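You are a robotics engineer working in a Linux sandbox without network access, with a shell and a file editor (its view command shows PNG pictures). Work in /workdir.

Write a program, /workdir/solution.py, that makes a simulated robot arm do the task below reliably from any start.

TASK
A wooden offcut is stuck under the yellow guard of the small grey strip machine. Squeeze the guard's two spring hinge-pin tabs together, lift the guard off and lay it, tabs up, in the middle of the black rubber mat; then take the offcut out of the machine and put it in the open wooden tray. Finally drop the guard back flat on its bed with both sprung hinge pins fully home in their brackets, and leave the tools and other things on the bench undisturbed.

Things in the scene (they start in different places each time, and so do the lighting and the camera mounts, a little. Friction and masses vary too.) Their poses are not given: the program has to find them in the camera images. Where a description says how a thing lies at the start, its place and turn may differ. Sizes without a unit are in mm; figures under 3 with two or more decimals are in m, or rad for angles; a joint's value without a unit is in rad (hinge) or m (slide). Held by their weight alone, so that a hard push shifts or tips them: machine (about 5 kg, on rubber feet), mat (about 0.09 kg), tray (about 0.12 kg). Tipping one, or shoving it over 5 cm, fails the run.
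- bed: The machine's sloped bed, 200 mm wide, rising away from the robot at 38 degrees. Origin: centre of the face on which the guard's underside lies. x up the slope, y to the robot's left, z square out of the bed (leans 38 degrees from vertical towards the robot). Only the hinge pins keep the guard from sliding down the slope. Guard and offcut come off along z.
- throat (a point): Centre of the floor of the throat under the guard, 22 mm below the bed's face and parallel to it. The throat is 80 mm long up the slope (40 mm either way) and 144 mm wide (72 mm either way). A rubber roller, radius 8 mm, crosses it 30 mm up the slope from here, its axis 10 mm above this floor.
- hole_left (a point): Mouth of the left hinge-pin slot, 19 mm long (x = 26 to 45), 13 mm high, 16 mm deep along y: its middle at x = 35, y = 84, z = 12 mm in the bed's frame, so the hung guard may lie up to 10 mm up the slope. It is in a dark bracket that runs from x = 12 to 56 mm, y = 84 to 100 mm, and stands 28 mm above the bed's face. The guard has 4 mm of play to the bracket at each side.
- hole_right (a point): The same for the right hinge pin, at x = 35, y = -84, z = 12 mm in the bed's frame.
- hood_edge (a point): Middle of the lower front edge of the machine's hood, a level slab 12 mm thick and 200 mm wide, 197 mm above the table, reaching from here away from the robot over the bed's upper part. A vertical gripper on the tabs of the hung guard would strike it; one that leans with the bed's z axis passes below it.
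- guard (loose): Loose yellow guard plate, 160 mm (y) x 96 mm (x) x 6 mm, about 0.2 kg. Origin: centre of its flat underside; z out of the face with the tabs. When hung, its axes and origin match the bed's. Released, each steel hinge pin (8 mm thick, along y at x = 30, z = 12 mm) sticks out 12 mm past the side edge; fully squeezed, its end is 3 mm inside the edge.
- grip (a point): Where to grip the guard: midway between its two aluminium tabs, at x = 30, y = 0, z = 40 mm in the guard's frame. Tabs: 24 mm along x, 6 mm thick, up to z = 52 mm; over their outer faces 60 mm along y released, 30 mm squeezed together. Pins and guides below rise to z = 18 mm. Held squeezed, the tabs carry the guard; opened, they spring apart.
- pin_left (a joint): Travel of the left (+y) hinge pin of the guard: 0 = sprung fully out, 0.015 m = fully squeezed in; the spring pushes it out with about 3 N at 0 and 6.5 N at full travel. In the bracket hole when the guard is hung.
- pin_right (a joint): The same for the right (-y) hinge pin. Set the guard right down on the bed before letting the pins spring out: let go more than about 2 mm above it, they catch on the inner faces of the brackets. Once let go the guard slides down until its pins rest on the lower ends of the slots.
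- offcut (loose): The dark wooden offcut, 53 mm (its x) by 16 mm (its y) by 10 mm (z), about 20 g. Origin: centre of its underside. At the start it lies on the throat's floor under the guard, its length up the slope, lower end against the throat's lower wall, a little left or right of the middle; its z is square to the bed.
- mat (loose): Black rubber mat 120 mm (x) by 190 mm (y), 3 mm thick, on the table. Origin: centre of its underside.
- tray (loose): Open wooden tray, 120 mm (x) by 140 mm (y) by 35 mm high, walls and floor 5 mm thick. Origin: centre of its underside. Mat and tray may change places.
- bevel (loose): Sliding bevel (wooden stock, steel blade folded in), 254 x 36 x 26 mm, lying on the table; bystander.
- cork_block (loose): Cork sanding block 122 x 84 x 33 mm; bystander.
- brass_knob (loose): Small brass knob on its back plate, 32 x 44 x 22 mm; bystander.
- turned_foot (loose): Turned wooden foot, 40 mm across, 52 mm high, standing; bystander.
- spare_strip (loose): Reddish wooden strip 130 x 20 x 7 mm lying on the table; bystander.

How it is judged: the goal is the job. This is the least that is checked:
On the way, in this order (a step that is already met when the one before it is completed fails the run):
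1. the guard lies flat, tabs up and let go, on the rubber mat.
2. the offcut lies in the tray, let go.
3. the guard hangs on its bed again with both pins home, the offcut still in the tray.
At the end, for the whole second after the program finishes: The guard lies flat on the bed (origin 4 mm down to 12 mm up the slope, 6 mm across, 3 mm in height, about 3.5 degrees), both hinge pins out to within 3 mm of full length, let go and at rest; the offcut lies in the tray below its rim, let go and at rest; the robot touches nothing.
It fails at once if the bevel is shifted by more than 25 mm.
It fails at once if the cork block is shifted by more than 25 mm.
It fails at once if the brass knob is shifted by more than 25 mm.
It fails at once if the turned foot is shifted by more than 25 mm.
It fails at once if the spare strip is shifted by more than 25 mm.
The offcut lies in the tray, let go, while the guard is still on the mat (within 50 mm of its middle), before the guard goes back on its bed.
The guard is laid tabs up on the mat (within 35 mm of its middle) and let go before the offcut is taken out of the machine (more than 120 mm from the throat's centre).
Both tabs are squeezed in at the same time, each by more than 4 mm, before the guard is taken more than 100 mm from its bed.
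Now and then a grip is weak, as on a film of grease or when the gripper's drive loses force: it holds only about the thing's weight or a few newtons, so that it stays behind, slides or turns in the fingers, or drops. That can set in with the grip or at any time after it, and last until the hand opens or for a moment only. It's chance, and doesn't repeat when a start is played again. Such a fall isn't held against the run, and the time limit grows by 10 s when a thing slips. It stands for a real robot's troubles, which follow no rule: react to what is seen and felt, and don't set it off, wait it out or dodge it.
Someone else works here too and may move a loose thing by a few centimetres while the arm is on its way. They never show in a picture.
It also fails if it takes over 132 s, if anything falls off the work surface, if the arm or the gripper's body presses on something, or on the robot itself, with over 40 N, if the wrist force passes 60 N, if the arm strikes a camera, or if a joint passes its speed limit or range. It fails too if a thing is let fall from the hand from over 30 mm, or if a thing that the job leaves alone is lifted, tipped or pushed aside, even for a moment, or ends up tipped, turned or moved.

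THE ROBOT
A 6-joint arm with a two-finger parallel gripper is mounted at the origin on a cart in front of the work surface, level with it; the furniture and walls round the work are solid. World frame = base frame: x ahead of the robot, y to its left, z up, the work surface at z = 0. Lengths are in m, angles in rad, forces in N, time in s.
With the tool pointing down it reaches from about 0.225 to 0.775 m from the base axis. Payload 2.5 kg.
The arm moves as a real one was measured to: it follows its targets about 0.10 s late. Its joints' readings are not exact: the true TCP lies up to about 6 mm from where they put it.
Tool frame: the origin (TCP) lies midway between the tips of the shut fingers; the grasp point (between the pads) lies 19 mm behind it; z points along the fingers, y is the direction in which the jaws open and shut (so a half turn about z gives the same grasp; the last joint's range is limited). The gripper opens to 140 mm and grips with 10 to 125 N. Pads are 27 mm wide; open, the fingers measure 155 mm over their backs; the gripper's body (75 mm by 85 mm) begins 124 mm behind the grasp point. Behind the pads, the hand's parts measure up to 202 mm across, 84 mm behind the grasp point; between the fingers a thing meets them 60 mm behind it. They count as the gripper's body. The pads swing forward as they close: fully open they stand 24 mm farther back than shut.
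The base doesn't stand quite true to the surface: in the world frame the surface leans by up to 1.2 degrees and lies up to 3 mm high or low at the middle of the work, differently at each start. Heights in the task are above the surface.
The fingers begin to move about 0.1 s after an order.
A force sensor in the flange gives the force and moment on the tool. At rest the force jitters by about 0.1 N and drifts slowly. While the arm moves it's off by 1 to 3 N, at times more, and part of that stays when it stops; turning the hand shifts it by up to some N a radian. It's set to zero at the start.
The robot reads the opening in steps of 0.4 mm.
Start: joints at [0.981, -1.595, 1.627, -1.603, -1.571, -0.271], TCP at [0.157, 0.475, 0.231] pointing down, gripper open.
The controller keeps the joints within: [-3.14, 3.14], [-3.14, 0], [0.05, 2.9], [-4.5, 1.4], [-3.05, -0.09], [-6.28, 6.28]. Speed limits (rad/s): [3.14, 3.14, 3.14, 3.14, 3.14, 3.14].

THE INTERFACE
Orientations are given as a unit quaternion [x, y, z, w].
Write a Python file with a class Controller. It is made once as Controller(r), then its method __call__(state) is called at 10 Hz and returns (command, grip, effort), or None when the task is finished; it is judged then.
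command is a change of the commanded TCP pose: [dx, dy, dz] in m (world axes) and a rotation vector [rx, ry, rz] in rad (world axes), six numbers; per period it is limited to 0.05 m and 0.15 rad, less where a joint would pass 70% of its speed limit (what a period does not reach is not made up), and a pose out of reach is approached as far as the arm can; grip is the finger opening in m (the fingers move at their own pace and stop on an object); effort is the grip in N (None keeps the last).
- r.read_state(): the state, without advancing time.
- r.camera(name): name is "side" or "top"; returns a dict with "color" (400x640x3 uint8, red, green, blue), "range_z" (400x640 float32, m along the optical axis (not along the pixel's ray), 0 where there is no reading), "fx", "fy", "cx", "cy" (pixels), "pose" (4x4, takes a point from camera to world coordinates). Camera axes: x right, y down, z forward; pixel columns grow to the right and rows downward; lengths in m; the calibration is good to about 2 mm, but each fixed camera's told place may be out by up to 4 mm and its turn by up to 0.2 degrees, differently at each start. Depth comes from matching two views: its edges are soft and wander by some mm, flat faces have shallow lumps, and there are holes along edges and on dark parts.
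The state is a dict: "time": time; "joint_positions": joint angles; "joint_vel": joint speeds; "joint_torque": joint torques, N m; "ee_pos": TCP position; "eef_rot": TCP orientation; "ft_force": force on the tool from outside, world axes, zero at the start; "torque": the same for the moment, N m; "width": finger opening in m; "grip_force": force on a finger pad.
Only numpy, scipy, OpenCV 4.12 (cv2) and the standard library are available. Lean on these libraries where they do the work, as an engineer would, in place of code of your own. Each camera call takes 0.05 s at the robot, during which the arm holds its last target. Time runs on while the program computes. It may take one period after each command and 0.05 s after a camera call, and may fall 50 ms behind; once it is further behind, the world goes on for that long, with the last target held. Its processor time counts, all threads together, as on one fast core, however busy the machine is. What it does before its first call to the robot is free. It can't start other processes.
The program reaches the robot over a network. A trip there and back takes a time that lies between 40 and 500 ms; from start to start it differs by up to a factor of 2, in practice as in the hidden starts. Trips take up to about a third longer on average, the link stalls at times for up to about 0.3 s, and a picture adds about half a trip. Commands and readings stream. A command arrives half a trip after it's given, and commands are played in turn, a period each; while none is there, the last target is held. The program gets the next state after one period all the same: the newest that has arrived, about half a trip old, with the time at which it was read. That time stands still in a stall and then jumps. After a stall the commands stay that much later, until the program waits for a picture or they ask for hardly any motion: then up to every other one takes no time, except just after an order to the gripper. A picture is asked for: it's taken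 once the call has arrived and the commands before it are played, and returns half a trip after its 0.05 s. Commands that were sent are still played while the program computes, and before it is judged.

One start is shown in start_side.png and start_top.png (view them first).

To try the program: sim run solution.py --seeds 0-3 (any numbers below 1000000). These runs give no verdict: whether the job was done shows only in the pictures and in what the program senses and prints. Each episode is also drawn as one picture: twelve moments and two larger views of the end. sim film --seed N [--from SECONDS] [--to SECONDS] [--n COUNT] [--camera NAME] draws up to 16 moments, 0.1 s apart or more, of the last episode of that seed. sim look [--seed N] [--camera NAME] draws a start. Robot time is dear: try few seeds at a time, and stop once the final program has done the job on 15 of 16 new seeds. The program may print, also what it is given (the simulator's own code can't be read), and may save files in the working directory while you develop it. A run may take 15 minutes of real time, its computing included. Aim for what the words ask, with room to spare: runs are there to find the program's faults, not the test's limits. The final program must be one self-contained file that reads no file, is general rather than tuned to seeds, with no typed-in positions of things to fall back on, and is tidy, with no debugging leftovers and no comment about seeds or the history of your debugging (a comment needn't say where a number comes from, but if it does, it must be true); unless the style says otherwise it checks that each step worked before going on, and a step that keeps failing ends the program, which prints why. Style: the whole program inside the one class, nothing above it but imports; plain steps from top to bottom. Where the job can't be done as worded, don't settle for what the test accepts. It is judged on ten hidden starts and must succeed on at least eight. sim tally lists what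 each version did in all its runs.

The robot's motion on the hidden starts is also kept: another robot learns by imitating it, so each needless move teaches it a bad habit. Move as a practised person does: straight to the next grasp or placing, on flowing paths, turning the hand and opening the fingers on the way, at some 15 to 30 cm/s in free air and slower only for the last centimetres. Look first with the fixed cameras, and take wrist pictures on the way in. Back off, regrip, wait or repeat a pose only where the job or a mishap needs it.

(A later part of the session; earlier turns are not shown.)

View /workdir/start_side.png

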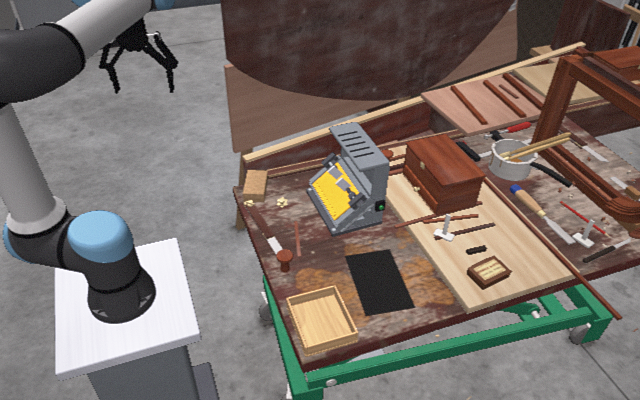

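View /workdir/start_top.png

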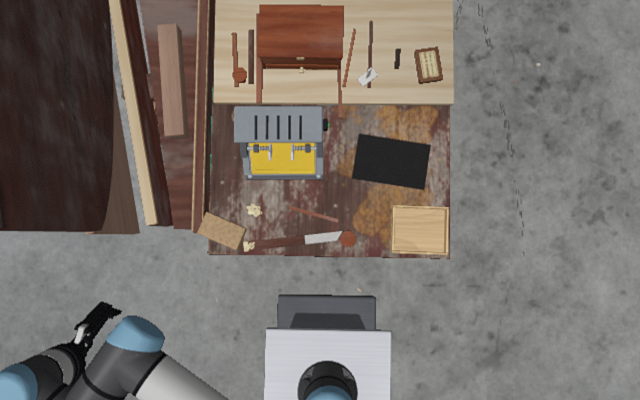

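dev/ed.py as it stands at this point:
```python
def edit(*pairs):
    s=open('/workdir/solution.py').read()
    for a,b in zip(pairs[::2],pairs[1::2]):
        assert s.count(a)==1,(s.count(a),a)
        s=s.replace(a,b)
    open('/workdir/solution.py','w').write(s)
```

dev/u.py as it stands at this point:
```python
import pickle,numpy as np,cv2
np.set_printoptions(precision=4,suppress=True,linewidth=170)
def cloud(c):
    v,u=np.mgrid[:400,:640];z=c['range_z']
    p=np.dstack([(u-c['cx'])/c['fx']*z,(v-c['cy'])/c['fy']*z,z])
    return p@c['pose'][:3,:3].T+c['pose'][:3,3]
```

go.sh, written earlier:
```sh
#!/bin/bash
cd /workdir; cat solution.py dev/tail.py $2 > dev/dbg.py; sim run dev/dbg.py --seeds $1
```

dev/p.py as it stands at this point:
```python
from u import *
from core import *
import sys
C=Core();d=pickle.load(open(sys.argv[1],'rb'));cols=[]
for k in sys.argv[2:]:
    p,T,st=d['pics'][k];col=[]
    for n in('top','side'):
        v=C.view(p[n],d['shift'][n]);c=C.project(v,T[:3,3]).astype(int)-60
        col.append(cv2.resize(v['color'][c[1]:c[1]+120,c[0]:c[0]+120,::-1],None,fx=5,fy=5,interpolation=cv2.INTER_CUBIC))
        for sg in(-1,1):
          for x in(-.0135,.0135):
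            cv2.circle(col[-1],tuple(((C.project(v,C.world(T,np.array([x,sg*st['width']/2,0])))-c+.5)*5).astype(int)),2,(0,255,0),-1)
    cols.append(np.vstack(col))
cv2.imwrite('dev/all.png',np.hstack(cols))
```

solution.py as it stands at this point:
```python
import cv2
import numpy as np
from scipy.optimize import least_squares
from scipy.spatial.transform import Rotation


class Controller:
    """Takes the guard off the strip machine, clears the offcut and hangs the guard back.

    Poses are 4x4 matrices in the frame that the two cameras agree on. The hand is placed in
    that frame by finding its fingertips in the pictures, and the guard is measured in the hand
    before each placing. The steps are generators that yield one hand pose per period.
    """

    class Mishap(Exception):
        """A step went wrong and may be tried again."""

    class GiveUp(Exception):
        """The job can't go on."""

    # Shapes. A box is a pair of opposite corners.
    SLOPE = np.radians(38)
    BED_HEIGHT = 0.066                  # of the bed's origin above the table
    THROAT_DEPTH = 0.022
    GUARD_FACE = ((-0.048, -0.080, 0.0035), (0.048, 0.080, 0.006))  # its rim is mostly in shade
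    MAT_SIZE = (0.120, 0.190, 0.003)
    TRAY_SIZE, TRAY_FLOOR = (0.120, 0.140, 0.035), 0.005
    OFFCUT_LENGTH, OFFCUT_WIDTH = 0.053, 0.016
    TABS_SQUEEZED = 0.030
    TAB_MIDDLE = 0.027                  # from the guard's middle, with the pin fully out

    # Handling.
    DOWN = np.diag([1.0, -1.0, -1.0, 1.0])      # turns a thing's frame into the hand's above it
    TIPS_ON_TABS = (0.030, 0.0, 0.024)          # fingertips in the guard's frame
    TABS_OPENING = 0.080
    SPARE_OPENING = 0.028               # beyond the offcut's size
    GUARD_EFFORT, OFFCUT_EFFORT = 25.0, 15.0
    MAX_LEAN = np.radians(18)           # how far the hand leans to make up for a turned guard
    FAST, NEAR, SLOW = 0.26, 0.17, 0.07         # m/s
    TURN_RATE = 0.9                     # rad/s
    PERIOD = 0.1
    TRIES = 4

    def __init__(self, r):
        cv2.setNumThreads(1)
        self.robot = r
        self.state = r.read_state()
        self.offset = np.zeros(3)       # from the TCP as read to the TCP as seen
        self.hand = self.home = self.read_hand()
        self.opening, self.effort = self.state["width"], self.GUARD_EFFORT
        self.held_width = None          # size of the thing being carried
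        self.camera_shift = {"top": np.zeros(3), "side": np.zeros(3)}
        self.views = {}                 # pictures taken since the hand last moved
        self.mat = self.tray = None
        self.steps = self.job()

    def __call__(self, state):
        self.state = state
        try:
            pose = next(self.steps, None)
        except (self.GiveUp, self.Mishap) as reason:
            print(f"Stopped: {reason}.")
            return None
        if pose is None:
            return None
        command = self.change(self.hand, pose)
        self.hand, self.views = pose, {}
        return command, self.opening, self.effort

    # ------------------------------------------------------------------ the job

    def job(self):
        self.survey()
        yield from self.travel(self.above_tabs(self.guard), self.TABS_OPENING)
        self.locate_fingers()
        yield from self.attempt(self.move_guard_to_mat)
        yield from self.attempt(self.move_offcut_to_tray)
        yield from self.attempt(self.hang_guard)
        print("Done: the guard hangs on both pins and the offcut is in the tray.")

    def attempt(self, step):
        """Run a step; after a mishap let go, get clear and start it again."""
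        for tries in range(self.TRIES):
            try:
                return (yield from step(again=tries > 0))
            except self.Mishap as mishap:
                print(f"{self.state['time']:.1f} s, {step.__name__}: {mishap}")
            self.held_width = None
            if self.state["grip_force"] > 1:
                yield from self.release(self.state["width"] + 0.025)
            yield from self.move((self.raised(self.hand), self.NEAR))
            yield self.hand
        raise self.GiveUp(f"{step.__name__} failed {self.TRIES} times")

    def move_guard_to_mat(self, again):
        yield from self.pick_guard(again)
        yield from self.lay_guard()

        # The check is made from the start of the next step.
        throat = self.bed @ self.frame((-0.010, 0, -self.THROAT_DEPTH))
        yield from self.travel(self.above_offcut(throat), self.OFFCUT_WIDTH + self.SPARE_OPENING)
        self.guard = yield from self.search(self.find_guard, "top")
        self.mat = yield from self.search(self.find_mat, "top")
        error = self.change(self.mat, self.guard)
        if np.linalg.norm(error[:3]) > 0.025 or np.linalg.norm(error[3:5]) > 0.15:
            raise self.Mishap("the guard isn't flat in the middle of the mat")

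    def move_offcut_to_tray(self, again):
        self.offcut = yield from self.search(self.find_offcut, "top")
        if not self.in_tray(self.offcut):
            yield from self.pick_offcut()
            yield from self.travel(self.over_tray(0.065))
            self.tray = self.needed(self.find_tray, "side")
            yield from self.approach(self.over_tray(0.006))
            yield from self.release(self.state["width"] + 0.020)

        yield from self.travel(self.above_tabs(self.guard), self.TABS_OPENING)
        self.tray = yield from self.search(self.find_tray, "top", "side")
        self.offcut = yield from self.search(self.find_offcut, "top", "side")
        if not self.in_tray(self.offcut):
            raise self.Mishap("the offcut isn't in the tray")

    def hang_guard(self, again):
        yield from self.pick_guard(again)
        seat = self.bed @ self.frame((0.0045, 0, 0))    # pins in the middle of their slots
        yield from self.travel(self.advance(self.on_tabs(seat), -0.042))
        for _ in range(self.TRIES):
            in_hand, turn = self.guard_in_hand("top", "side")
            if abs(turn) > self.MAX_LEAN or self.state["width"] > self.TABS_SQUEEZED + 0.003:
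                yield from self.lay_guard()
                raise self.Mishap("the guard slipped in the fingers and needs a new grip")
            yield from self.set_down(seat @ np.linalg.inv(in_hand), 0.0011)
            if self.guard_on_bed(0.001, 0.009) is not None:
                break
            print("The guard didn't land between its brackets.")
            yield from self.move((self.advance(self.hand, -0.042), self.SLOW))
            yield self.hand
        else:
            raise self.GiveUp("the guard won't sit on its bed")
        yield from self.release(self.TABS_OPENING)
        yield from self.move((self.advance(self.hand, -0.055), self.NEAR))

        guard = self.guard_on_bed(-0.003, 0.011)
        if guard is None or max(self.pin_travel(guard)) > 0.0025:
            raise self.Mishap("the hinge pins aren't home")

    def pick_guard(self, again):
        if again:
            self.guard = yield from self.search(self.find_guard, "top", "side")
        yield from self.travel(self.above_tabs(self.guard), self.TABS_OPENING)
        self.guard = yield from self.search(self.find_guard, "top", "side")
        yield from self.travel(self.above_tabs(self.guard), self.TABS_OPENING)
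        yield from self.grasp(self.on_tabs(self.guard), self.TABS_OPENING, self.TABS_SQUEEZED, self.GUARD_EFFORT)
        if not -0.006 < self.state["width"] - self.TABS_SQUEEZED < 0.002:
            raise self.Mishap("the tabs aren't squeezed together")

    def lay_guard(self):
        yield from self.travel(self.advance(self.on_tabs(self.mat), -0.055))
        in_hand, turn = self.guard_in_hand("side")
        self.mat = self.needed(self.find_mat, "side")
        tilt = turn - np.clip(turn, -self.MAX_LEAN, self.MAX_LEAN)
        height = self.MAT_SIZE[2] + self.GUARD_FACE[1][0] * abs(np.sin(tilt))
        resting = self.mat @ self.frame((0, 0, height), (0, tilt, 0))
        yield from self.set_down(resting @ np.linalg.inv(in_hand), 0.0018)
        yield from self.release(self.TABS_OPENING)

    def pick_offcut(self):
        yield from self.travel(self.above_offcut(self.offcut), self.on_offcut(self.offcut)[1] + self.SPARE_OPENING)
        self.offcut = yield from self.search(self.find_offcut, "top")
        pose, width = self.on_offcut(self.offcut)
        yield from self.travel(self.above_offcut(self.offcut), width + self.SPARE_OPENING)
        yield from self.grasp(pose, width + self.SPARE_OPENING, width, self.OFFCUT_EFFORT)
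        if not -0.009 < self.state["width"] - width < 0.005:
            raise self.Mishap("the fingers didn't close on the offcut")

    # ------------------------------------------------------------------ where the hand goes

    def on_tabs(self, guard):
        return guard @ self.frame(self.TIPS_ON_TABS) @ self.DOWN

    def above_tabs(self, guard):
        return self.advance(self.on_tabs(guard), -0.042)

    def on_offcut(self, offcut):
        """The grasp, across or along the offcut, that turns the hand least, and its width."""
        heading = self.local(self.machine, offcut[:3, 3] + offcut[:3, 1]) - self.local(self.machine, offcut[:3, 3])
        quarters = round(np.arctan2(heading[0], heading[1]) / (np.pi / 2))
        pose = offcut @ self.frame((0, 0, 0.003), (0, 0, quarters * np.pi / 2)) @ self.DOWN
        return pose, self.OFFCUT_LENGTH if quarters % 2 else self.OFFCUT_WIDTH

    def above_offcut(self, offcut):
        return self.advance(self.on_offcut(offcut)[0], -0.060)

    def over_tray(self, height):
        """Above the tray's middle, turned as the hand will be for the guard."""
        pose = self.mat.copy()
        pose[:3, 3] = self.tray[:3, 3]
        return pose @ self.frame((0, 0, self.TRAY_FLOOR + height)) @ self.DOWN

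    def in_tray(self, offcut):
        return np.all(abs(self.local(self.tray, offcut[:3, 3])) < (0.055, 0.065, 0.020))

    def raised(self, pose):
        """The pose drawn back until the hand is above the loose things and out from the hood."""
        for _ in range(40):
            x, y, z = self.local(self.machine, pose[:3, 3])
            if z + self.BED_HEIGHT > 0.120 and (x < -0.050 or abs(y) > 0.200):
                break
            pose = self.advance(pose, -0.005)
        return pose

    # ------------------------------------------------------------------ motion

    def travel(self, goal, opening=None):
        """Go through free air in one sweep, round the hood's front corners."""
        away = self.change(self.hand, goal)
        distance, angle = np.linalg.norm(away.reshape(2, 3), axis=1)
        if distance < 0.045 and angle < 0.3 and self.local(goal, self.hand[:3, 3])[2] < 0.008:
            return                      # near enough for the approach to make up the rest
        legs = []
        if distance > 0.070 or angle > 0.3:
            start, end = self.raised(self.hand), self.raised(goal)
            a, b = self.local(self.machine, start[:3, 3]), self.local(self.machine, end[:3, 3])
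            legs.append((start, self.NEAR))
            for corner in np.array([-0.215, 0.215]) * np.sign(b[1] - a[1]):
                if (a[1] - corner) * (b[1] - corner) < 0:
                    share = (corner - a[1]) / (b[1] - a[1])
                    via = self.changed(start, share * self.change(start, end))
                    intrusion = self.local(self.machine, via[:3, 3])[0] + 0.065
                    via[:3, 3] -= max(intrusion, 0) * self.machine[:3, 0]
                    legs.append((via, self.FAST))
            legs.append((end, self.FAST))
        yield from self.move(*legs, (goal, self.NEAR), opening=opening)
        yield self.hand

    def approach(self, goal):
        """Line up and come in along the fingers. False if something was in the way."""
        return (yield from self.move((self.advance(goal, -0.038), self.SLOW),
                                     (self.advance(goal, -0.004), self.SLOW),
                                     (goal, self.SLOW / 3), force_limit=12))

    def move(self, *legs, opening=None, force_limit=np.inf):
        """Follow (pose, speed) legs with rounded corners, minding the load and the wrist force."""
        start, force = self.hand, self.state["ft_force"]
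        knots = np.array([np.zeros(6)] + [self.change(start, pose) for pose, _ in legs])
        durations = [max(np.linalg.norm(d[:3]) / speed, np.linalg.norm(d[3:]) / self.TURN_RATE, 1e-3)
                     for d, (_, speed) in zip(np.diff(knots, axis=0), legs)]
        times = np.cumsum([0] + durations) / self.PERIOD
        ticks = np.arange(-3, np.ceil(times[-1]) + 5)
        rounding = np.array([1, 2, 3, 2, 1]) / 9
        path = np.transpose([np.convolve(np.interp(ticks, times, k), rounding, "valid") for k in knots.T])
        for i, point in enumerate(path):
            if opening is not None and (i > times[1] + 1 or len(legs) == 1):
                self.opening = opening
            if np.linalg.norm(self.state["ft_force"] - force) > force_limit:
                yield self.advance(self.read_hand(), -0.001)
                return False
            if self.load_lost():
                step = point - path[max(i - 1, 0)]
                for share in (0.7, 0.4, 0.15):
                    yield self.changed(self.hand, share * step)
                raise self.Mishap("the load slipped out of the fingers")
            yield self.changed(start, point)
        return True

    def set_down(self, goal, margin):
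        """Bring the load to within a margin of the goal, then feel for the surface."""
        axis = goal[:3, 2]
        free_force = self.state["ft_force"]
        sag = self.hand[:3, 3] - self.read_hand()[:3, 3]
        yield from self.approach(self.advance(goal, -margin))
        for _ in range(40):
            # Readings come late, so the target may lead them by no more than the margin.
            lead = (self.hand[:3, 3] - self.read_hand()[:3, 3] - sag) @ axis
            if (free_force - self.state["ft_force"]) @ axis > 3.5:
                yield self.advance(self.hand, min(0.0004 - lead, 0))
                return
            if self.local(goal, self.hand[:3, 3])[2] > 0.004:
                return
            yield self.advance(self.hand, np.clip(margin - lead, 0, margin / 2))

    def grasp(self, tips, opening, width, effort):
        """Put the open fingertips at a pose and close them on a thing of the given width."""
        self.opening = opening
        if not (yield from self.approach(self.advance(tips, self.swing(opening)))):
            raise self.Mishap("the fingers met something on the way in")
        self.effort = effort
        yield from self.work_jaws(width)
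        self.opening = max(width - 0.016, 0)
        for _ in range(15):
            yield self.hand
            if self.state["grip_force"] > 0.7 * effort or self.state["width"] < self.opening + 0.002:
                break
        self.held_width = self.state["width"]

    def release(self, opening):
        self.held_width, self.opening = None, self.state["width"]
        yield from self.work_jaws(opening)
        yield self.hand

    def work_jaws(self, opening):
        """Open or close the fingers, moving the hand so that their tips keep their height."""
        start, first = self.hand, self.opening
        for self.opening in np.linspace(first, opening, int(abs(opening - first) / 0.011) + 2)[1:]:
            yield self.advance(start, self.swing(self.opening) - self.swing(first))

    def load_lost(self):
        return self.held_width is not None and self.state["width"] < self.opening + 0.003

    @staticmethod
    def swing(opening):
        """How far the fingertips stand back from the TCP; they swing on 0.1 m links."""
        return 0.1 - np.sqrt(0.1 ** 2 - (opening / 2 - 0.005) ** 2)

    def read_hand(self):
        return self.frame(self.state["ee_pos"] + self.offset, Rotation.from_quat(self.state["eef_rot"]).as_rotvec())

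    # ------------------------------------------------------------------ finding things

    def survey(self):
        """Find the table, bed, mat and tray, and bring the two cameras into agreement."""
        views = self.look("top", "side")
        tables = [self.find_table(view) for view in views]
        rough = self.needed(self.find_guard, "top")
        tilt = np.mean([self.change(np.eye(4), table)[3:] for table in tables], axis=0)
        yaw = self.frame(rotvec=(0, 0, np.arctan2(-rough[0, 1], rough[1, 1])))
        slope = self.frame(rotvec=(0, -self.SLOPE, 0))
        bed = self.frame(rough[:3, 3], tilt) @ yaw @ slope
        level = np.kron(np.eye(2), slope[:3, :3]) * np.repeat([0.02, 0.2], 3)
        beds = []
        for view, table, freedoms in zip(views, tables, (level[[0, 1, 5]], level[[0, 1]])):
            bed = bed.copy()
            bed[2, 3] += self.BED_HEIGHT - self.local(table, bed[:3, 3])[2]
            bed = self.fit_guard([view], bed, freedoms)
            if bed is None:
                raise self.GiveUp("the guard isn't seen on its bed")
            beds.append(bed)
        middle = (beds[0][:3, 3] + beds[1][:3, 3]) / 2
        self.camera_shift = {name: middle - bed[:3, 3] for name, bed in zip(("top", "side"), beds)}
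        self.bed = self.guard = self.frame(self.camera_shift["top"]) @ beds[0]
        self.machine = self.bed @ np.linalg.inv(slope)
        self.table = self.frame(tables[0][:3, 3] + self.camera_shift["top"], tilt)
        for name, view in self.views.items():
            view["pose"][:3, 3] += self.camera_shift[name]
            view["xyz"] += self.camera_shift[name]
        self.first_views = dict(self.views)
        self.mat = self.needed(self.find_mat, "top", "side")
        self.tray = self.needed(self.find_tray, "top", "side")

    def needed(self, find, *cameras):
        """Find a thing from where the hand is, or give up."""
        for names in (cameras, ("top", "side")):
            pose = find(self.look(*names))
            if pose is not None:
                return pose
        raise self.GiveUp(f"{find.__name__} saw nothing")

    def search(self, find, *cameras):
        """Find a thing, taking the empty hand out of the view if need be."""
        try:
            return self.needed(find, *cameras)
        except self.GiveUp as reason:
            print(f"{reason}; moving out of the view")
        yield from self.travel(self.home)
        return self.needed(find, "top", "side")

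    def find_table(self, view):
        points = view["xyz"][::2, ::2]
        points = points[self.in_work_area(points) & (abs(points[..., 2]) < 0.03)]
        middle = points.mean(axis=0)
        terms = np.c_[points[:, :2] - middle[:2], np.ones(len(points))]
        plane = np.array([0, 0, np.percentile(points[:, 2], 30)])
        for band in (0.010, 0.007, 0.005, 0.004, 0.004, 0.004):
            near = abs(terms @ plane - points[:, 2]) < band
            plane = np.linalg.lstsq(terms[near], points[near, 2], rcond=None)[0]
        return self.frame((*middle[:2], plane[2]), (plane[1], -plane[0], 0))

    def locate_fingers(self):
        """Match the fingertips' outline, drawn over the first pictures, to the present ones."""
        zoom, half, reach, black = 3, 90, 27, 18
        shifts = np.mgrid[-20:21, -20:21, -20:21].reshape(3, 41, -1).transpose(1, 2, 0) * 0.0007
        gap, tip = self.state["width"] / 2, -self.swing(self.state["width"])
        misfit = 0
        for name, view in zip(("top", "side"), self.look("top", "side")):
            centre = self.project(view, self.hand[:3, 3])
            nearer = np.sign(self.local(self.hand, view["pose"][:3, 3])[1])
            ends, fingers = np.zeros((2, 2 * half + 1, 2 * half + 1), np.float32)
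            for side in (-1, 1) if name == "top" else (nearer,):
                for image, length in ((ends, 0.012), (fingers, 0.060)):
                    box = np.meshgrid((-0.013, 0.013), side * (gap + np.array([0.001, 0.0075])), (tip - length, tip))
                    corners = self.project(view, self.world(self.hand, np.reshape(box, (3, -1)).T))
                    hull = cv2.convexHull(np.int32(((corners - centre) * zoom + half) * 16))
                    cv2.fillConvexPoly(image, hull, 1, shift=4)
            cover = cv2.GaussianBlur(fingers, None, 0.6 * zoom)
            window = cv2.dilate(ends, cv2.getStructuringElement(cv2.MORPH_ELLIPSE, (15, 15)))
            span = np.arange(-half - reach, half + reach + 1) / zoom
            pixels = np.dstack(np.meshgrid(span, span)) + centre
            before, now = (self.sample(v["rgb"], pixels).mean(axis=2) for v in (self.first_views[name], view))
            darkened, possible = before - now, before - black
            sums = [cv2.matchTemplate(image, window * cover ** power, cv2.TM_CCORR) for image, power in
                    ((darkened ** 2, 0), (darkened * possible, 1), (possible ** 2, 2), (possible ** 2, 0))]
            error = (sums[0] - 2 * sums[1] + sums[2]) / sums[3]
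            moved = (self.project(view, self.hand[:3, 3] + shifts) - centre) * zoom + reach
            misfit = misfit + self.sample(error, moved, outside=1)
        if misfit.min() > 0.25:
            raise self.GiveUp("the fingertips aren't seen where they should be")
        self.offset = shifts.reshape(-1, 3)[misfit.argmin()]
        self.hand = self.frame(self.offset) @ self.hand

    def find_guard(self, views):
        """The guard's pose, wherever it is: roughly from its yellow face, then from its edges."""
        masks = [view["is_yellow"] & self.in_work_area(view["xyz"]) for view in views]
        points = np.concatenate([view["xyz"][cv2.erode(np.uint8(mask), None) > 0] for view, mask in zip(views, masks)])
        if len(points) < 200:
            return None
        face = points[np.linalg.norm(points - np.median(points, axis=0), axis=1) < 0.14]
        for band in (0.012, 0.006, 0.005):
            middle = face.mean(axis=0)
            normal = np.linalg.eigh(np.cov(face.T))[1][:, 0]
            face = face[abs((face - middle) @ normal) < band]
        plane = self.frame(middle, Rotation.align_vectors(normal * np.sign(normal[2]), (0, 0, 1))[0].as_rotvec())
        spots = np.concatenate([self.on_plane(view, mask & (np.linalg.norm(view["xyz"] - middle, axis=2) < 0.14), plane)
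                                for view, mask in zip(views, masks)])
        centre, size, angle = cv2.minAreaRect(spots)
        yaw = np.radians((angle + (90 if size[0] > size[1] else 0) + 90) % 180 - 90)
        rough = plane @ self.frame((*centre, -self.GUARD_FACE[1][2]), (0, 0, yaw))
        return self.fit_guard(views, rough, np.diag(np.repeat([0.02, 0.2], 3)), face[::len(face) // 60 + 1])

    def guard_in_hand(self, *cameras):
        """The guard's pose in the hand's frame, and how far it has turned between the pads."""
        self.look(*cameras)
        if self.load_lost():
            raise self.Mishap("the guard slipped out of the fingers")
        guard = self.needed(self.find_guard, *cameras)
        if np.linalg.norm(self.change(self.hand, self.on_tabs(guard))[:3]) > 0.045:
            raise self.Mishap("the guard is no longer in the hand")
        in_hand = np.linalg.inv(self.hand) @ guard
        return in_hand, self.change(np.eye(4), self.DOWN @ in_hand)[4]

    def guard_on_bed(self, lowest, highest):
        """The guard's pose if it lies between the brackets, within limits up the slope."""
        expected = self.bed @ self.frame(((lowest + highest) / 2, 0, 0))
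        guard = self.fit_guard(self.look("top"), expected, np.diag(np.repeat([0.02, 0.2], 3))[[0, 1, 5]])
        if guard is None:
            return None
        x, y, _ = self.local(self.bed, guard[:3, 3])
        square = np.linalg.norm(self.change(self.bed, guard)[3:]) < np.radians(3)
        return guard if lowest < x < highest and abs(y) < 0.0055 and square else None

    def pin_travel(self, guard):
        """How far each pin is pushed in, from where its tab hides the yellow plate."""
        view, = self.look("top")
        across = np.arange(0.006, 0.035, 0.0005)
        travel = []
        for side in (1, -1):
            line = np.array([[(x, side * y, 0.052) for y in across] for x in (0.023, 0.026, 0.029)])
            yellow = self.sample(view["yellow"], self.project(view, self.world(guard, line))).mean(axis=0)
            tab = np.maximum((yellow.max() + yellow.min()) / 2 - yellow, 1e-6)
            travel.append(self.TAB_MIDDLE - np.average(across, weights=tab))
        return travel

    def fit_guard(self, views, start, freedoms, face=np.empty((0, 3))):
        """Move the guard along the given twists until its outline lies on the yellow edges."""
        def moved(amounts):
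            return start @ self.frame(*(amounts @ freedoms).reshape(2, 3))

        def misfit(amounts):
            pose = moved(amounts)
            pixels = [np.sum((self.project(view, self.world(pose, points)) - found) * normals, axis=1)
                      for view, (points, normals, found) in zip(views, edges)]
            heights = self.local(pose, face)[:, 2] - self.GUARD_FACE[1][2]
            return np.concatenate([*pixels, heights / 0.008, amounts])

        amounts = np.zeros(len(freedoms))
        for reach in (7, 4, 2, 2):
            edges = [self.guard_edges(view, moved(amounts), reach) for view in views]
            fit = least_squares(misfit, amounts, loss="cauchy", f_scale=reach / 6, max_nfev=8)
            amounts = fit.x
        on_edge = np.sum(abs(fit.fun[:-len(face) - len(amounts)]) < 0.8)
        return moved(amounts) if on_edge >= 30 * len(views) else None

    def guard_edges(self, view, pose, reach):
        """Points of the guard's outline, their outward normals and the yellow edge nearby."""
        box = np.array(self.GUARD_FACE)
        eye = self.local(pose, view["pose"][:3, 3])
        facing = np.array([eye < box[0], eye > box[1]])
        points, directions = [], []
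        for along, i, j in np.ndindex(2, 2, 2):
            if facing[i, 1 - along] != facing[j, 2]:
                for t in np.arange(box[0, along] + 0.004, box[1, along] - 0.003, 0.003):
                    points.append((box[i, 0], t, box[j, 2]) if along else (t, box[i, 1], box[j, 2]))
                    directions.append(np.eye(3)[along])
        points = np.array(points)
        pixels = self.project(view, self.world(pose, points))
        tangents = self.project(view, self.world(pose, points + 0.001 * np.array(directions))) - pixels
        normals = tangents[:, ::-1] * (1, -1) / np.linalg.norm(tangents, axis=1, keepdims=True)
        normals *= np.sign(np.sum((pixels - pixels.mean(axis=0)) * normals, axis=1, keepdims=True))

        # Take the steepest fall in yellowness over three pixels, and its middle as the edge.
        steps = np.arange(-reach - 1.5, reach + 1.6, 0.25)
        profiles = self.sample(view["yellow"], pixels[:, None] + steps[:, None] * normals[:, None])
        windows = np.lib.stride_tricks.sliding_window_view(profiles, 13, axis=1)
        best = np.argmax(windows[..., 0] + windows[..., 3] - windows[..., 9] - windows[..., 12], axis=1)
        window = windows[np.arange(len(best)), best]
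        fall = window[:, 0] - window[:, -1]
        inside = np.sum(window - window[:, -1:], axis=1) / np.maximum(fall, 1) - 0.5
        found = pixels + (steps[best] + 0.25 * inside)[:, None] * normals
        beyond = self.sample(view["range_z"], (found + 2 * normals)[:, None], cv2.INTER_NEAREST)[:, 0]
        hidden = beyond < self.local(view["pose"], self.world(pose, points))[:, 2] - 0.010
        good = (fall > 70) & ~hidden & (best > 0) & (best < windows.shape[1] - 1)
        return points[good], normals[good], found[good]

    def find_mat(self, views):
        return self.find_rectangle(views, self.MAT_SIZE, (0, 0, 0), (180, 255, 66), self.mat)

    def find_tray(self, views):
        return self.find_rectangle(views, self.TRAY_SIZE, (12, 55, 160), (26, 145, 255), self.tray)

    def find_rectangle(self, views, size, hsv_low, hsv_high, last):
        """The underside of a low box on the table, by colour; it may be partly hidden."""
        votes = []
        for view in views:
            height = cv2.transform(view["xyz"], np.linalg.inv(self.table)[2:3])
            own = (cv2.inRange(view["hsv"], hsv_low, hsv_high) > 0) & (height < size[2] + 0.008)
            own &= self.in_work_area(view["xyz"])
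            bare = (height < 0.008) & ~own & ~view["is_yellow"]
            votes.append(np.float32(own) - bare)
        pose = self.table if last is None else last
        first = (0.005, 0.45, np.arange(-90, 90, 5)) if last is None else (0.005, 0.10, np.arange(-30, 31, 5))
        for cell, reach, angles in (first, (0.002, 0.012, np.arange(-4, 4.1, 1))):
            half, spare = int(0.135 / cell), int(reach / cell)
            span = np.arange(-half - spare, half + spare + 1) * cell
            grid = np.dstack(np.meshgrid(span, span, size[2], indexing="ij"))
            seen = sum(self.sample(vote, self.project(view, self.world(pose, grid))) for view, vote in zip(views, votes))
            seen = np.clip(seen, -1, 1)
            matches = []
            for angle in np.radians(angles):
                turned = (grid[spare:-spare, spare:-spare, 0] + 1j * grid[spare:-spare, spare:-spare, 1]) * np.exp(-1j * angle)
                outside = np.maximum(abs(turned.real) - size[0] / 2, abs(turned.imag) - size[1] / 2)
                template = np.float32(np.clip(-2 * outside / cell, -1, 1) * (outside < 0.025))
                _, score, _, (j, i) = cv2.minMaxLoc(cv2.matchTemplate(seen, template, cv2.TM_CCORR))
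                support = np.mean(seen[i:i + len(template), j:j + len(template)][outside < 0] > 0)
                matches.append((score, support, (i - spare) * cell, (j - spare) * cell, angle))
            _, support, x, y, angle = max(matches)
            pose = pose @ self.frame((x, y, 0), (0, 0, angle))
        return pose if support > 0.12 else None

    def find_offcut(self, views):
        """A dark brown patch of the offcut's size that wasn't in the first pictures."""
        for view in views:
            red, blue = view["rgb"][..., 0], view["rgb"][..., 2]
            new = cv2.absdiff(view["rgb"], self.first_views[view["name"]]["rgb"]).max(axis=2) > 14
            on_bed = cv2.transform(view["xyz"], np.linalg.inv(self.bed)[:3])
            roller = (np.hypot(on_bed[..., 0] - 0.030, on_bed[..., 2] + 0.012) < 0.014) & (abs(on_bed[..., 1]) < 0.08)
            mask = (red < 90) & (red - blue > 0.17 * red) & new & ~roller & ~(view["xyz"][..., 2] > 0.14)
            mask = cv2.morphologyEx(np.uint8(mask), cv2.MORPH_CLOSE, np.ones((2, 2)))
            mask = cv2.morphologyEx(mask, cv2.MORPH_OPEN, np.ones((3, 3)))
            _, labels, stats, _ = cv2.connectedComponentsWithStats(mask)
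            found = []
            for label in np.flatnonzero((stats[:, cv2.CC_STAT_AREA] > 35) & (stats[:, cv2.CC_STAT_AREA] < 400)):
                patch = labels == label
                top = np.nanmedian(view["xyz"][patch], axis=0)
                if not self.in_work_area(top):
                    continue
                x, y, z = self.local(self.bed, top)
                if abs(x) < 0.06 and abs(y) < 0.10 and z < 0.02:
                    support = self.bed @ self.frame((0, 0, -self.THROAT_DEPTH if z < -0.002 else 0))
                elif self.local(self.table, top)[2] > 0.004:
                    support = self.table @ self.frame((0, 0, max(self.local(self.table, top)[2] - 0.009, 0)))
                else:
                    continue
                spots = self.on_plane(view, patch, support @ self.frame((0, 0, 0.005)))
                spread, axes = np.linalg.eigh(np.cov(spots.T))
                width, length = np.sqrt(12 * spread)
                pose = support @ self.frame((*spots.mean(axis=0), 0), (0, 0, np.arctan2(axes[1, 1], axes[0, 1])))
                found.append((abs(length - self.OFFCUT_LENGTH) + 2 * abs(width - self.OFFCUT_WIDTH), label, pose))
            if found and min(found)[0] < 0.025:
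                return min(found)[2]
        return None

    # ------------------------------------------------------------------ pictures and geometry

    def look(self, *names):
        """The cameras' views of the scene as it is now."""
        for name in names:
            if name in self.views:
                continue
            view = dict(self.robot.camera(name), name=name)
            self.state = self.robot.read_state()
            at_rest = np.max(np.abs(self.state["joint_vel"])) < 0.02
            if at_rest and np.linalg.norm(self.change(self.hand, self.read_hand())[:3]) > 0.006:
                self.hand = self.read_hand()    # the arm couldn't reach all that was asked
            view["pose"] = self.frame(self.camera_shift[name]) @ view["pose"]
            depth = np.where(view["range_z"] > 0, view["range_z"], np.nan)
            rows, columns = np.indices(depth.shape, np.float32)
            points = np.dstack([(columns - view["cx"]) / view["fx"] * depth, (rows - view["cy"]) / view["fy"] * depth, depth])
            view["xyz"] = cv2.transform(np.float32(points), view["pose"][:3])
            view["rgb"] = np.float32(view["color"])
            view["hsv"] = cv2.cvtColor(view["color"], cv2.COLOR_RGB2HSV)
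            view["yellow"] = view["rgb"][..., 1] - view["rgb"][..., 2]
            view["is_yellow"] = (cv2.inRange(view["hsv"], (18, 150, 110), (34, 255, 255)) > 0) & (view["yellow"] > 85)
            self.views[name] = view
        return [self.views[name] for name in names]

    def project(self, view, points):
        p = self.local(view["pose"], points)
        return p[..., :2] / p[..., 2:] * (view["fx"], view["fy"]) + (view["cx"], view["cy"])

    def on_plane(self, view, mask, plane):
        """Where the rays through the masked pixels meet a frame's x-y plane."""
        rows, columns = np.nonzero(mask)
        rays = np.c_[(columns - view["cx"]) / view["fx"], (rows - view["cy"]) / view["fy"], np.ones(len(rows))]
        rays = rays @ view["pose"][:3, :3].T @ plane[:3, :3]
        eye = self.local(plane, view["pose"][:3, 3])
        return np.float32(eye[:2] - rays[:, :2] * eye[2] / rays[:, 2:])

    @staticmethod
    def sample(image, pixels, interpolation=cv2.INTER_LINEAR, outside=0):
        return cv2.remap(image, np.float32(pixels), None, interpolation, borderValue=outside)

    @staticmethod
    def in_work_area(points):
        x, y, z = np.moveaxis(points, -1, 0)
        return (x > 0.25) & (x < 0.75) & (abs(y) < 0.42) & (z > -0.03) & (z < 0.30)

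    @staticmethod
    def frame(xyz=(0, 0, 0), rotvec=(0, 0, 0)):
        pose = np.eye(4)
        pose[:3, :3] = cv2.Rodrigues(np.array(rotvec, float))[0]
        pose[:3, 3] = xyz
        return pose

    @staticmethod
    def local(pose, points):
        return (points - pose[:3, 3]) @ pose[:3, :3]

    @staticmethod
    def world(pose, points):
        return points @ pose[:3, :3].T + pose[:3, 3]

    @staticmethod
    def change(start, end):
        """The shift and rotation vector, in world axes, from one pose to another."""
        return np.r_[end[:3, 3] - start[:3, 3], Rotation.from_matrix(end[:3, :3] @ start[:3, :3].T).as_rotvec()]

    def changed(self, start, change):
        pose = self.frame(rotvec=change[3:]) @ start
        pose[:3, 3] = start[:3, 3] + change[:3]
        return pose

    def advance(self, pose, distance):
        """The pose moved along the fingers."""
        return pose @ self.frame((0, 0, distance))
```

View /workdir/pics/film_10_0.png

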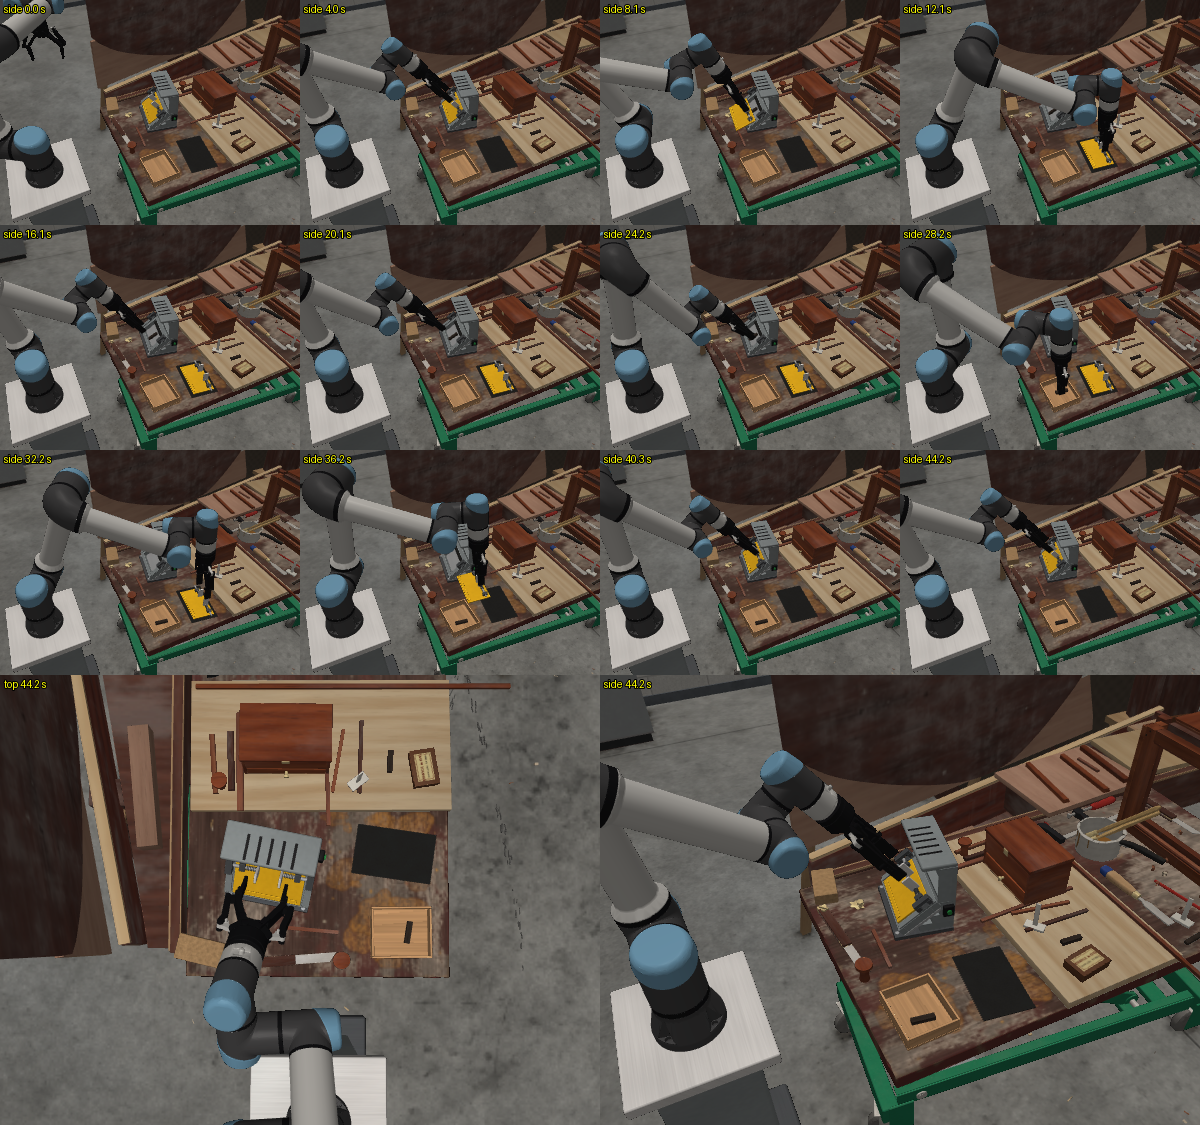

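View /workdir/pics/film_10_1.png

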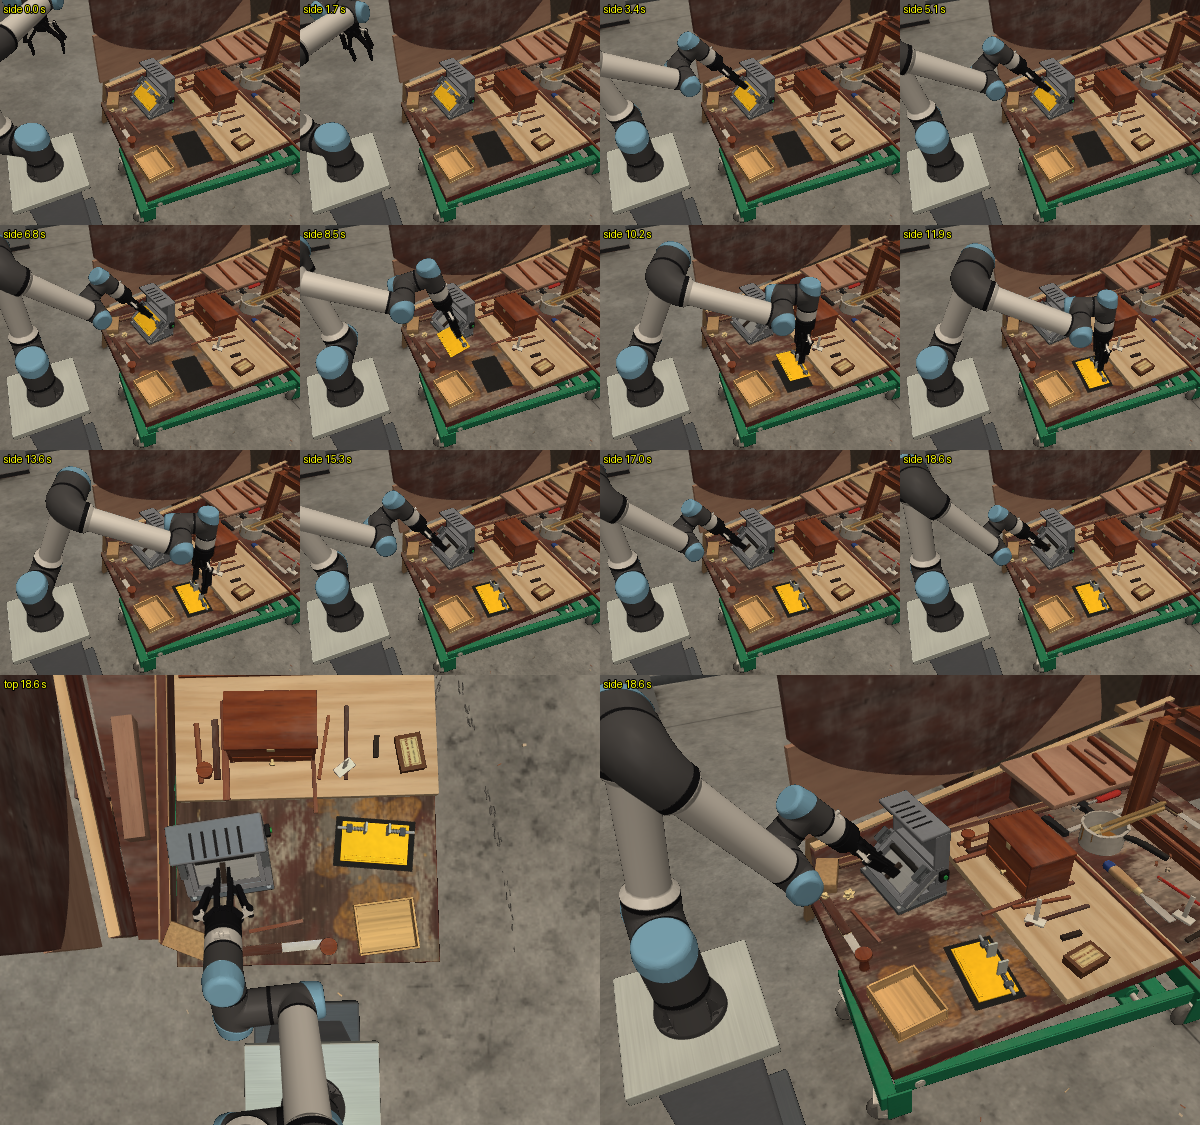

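```bash
cd /workdir; cat > dev/e2.py <<'E'
from ed import edit
edit(
'''        gap, tip = self.state["width"] / 2, -self.swing(self.state["width"])
''','''        gap, tip = self.state["width"] / 2, -self.swing(self.state["width"]) - self.UNSEEN_TIP
''',
'''    OFFCUT_LENGTH,''','''    UNSEEN_TIP = 0.004                  # the fingers reach this much farther than they look
    OFFCUT_LENGTH,''',
'''            if self.state["grip_force"] > 0.7 * effort or self.state["width"] < self.opening + 0.002:
''','''            gripping = self.state["grip_force"] > 0.7 * effort and self.state["width"] < width + 0.005
            if gripping or self.state["width"] < self.opening + 0.002:
''')
E
python3 dev/e2.py
cat > dev/touch.py <<'E'
Dbg=Controller
class Controller(Dbg):
    def pick_offcut(s):
        pose,w=s.on_offcut(s.offcut)
        goal=s.advance(pose,.003+s.swing(s.opening))
        yield from s.move((s.advance(goal,-.04),.07),(s.advance(goal,-.005),.07))
        for _ in range(6): yield s.hand
        f=s.state['ft_force']
        for _ in range(50):
            yield s.advance(s.hand,.00025)
            if (f-s.state['ft_force'])@goal[:3,2]>2.5: break
        print('floor contact at',s.local(goal,s.read_hand()[:3,3])[2]*1e3,'offset',s.offset*1e3,'offcut',s.rel(s.offcut))
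        yield s.advance(s.hand,-.005)
        raise s.GiveUp('test')
E
dev/go.sh 1-5 dev/touch.py | grep -v drawn
cat > dev/pp.py <<'E'
from u import *
import sys
d=pickle.load(open(f'data/run_{sys.argv[1]}.pkl','rb'))
print([(i,p[0],round(p[1]['time'],1)) for i,p in enumerate(d['pics'])])
ims=[]
for i in sys.argv[2:]:
    n,st,T,c=d['pics'][int(i)]
    ims.append(c['color'][60:320,170:490] if n=='top' else c['color'][110:370,200:520])
while len(ims)%3 and len(ims)>3: ims.append(ims[0]*0)
if ims: cv2.imwrite('dev/all.png',cv2.resize(np.vstack([np.hstack(ims[i:i+3]) for i in range(0,len(ims),3)])[...,::-1],None,fx=2,fy=2,interpolation=cv2.INTER_CUBIC))
E
python3 dev/pp.py 420087 7 8 9
```

View /workdir/dev/all.png

```text
seed 1: ran (22.47 s, 0.65 s of it while the program computed)
  peaks (forces smoothed over 0.04 s; joint_speed as a share of its limit): {'wrist_N': 29.29, 'joint_speed': 0.33}
  printed:
    floor contact at -0.9451618050982497 offset [ 3.5 -1.4  2.1] offcut bed [-17.8   8.7 -22. ] [ -0.   -0.  176.8]
    Stopped: test.
    log 445745
seed 2: ran (25.56 s, 0.67 s of it while the program computed)
  peaks (forces smoothed over 0.04 s; joint_speed as a share of its limit): {'wrist_N': 48.46, 'joint_speed': 0.3}; upsets: ['mat was moved 19 mm at 10.2 s']
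  printed:
    floor contact at -0.41238539055188783 offset [5.6 1.4 6.3] offcut bed [-17.8  -9.8 -22. ] [ -0.    0.  176.5]
    Stopped: test.
    log 401183
seed 3: ran (22.82 s, 0.65 s of it while the program computed)
  peaks (forces smoothed over 0.04 s; joint_speed as a share of its limit): {'wrist_N': 28.73, 'joint_speed': 0.32}; upsets: ['mat was moved 25 mm at 8.2 s']
  printed:
    floor contact at 0.4141483260513432 offset [ 4.9 -4.2  2.1] offcut bed [-19.3   5.4 -22. ] [ -0.   -0.  175.9]
    Stopped: test.
    log 392787
seed 4: ran (22.77 s, 0.71 s of it while the program computed)
  peaks (forces smoothed over 0.04 s; joint_speed as a share of its limit): {'wrist_N': 26.24, 'joint_speed': 0.27}
  printed:
    floor contact at -0.6694089051898199 offset [ 1.4 -1.4  2.1] offcut bed [-19.4 -11.4 -22. ] [ -0.   -0.  176.7]
    Stopped: test.
    log 440253
seed 5: ran (24.97 s, 0.56 s of it while the program computed)
  peaks (forces smoothed over 0.04 s; joint_speed as a share of its limit): {'wrist_N': 32.93, 'joint_speed': 0.38}
  printed:
    floor contact at 0.2317133399807671 offset [ 2.8 -2.8  3.5] offcut bed [-10.4 -19.3 -22. ] [  0.   -0.  175.3]
    Stopped: test.
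    log 396619
5 run
[(0, 'top', 0.3), (1, 'side', 0.6), (2, 'top', 4.0), (3, 'side', 4.4), (4, 'side', 10.2), (5, 'top', 16.8), (6, 'top', 21.1), (7, 'side', 27.2), (8, 'top', 31.8), (9, 'side', 32.2), (10, 'top', 38.3), (11, 'side', 38.6), (12, 'top', 41.0), (13, 'top', 42.8)]
```

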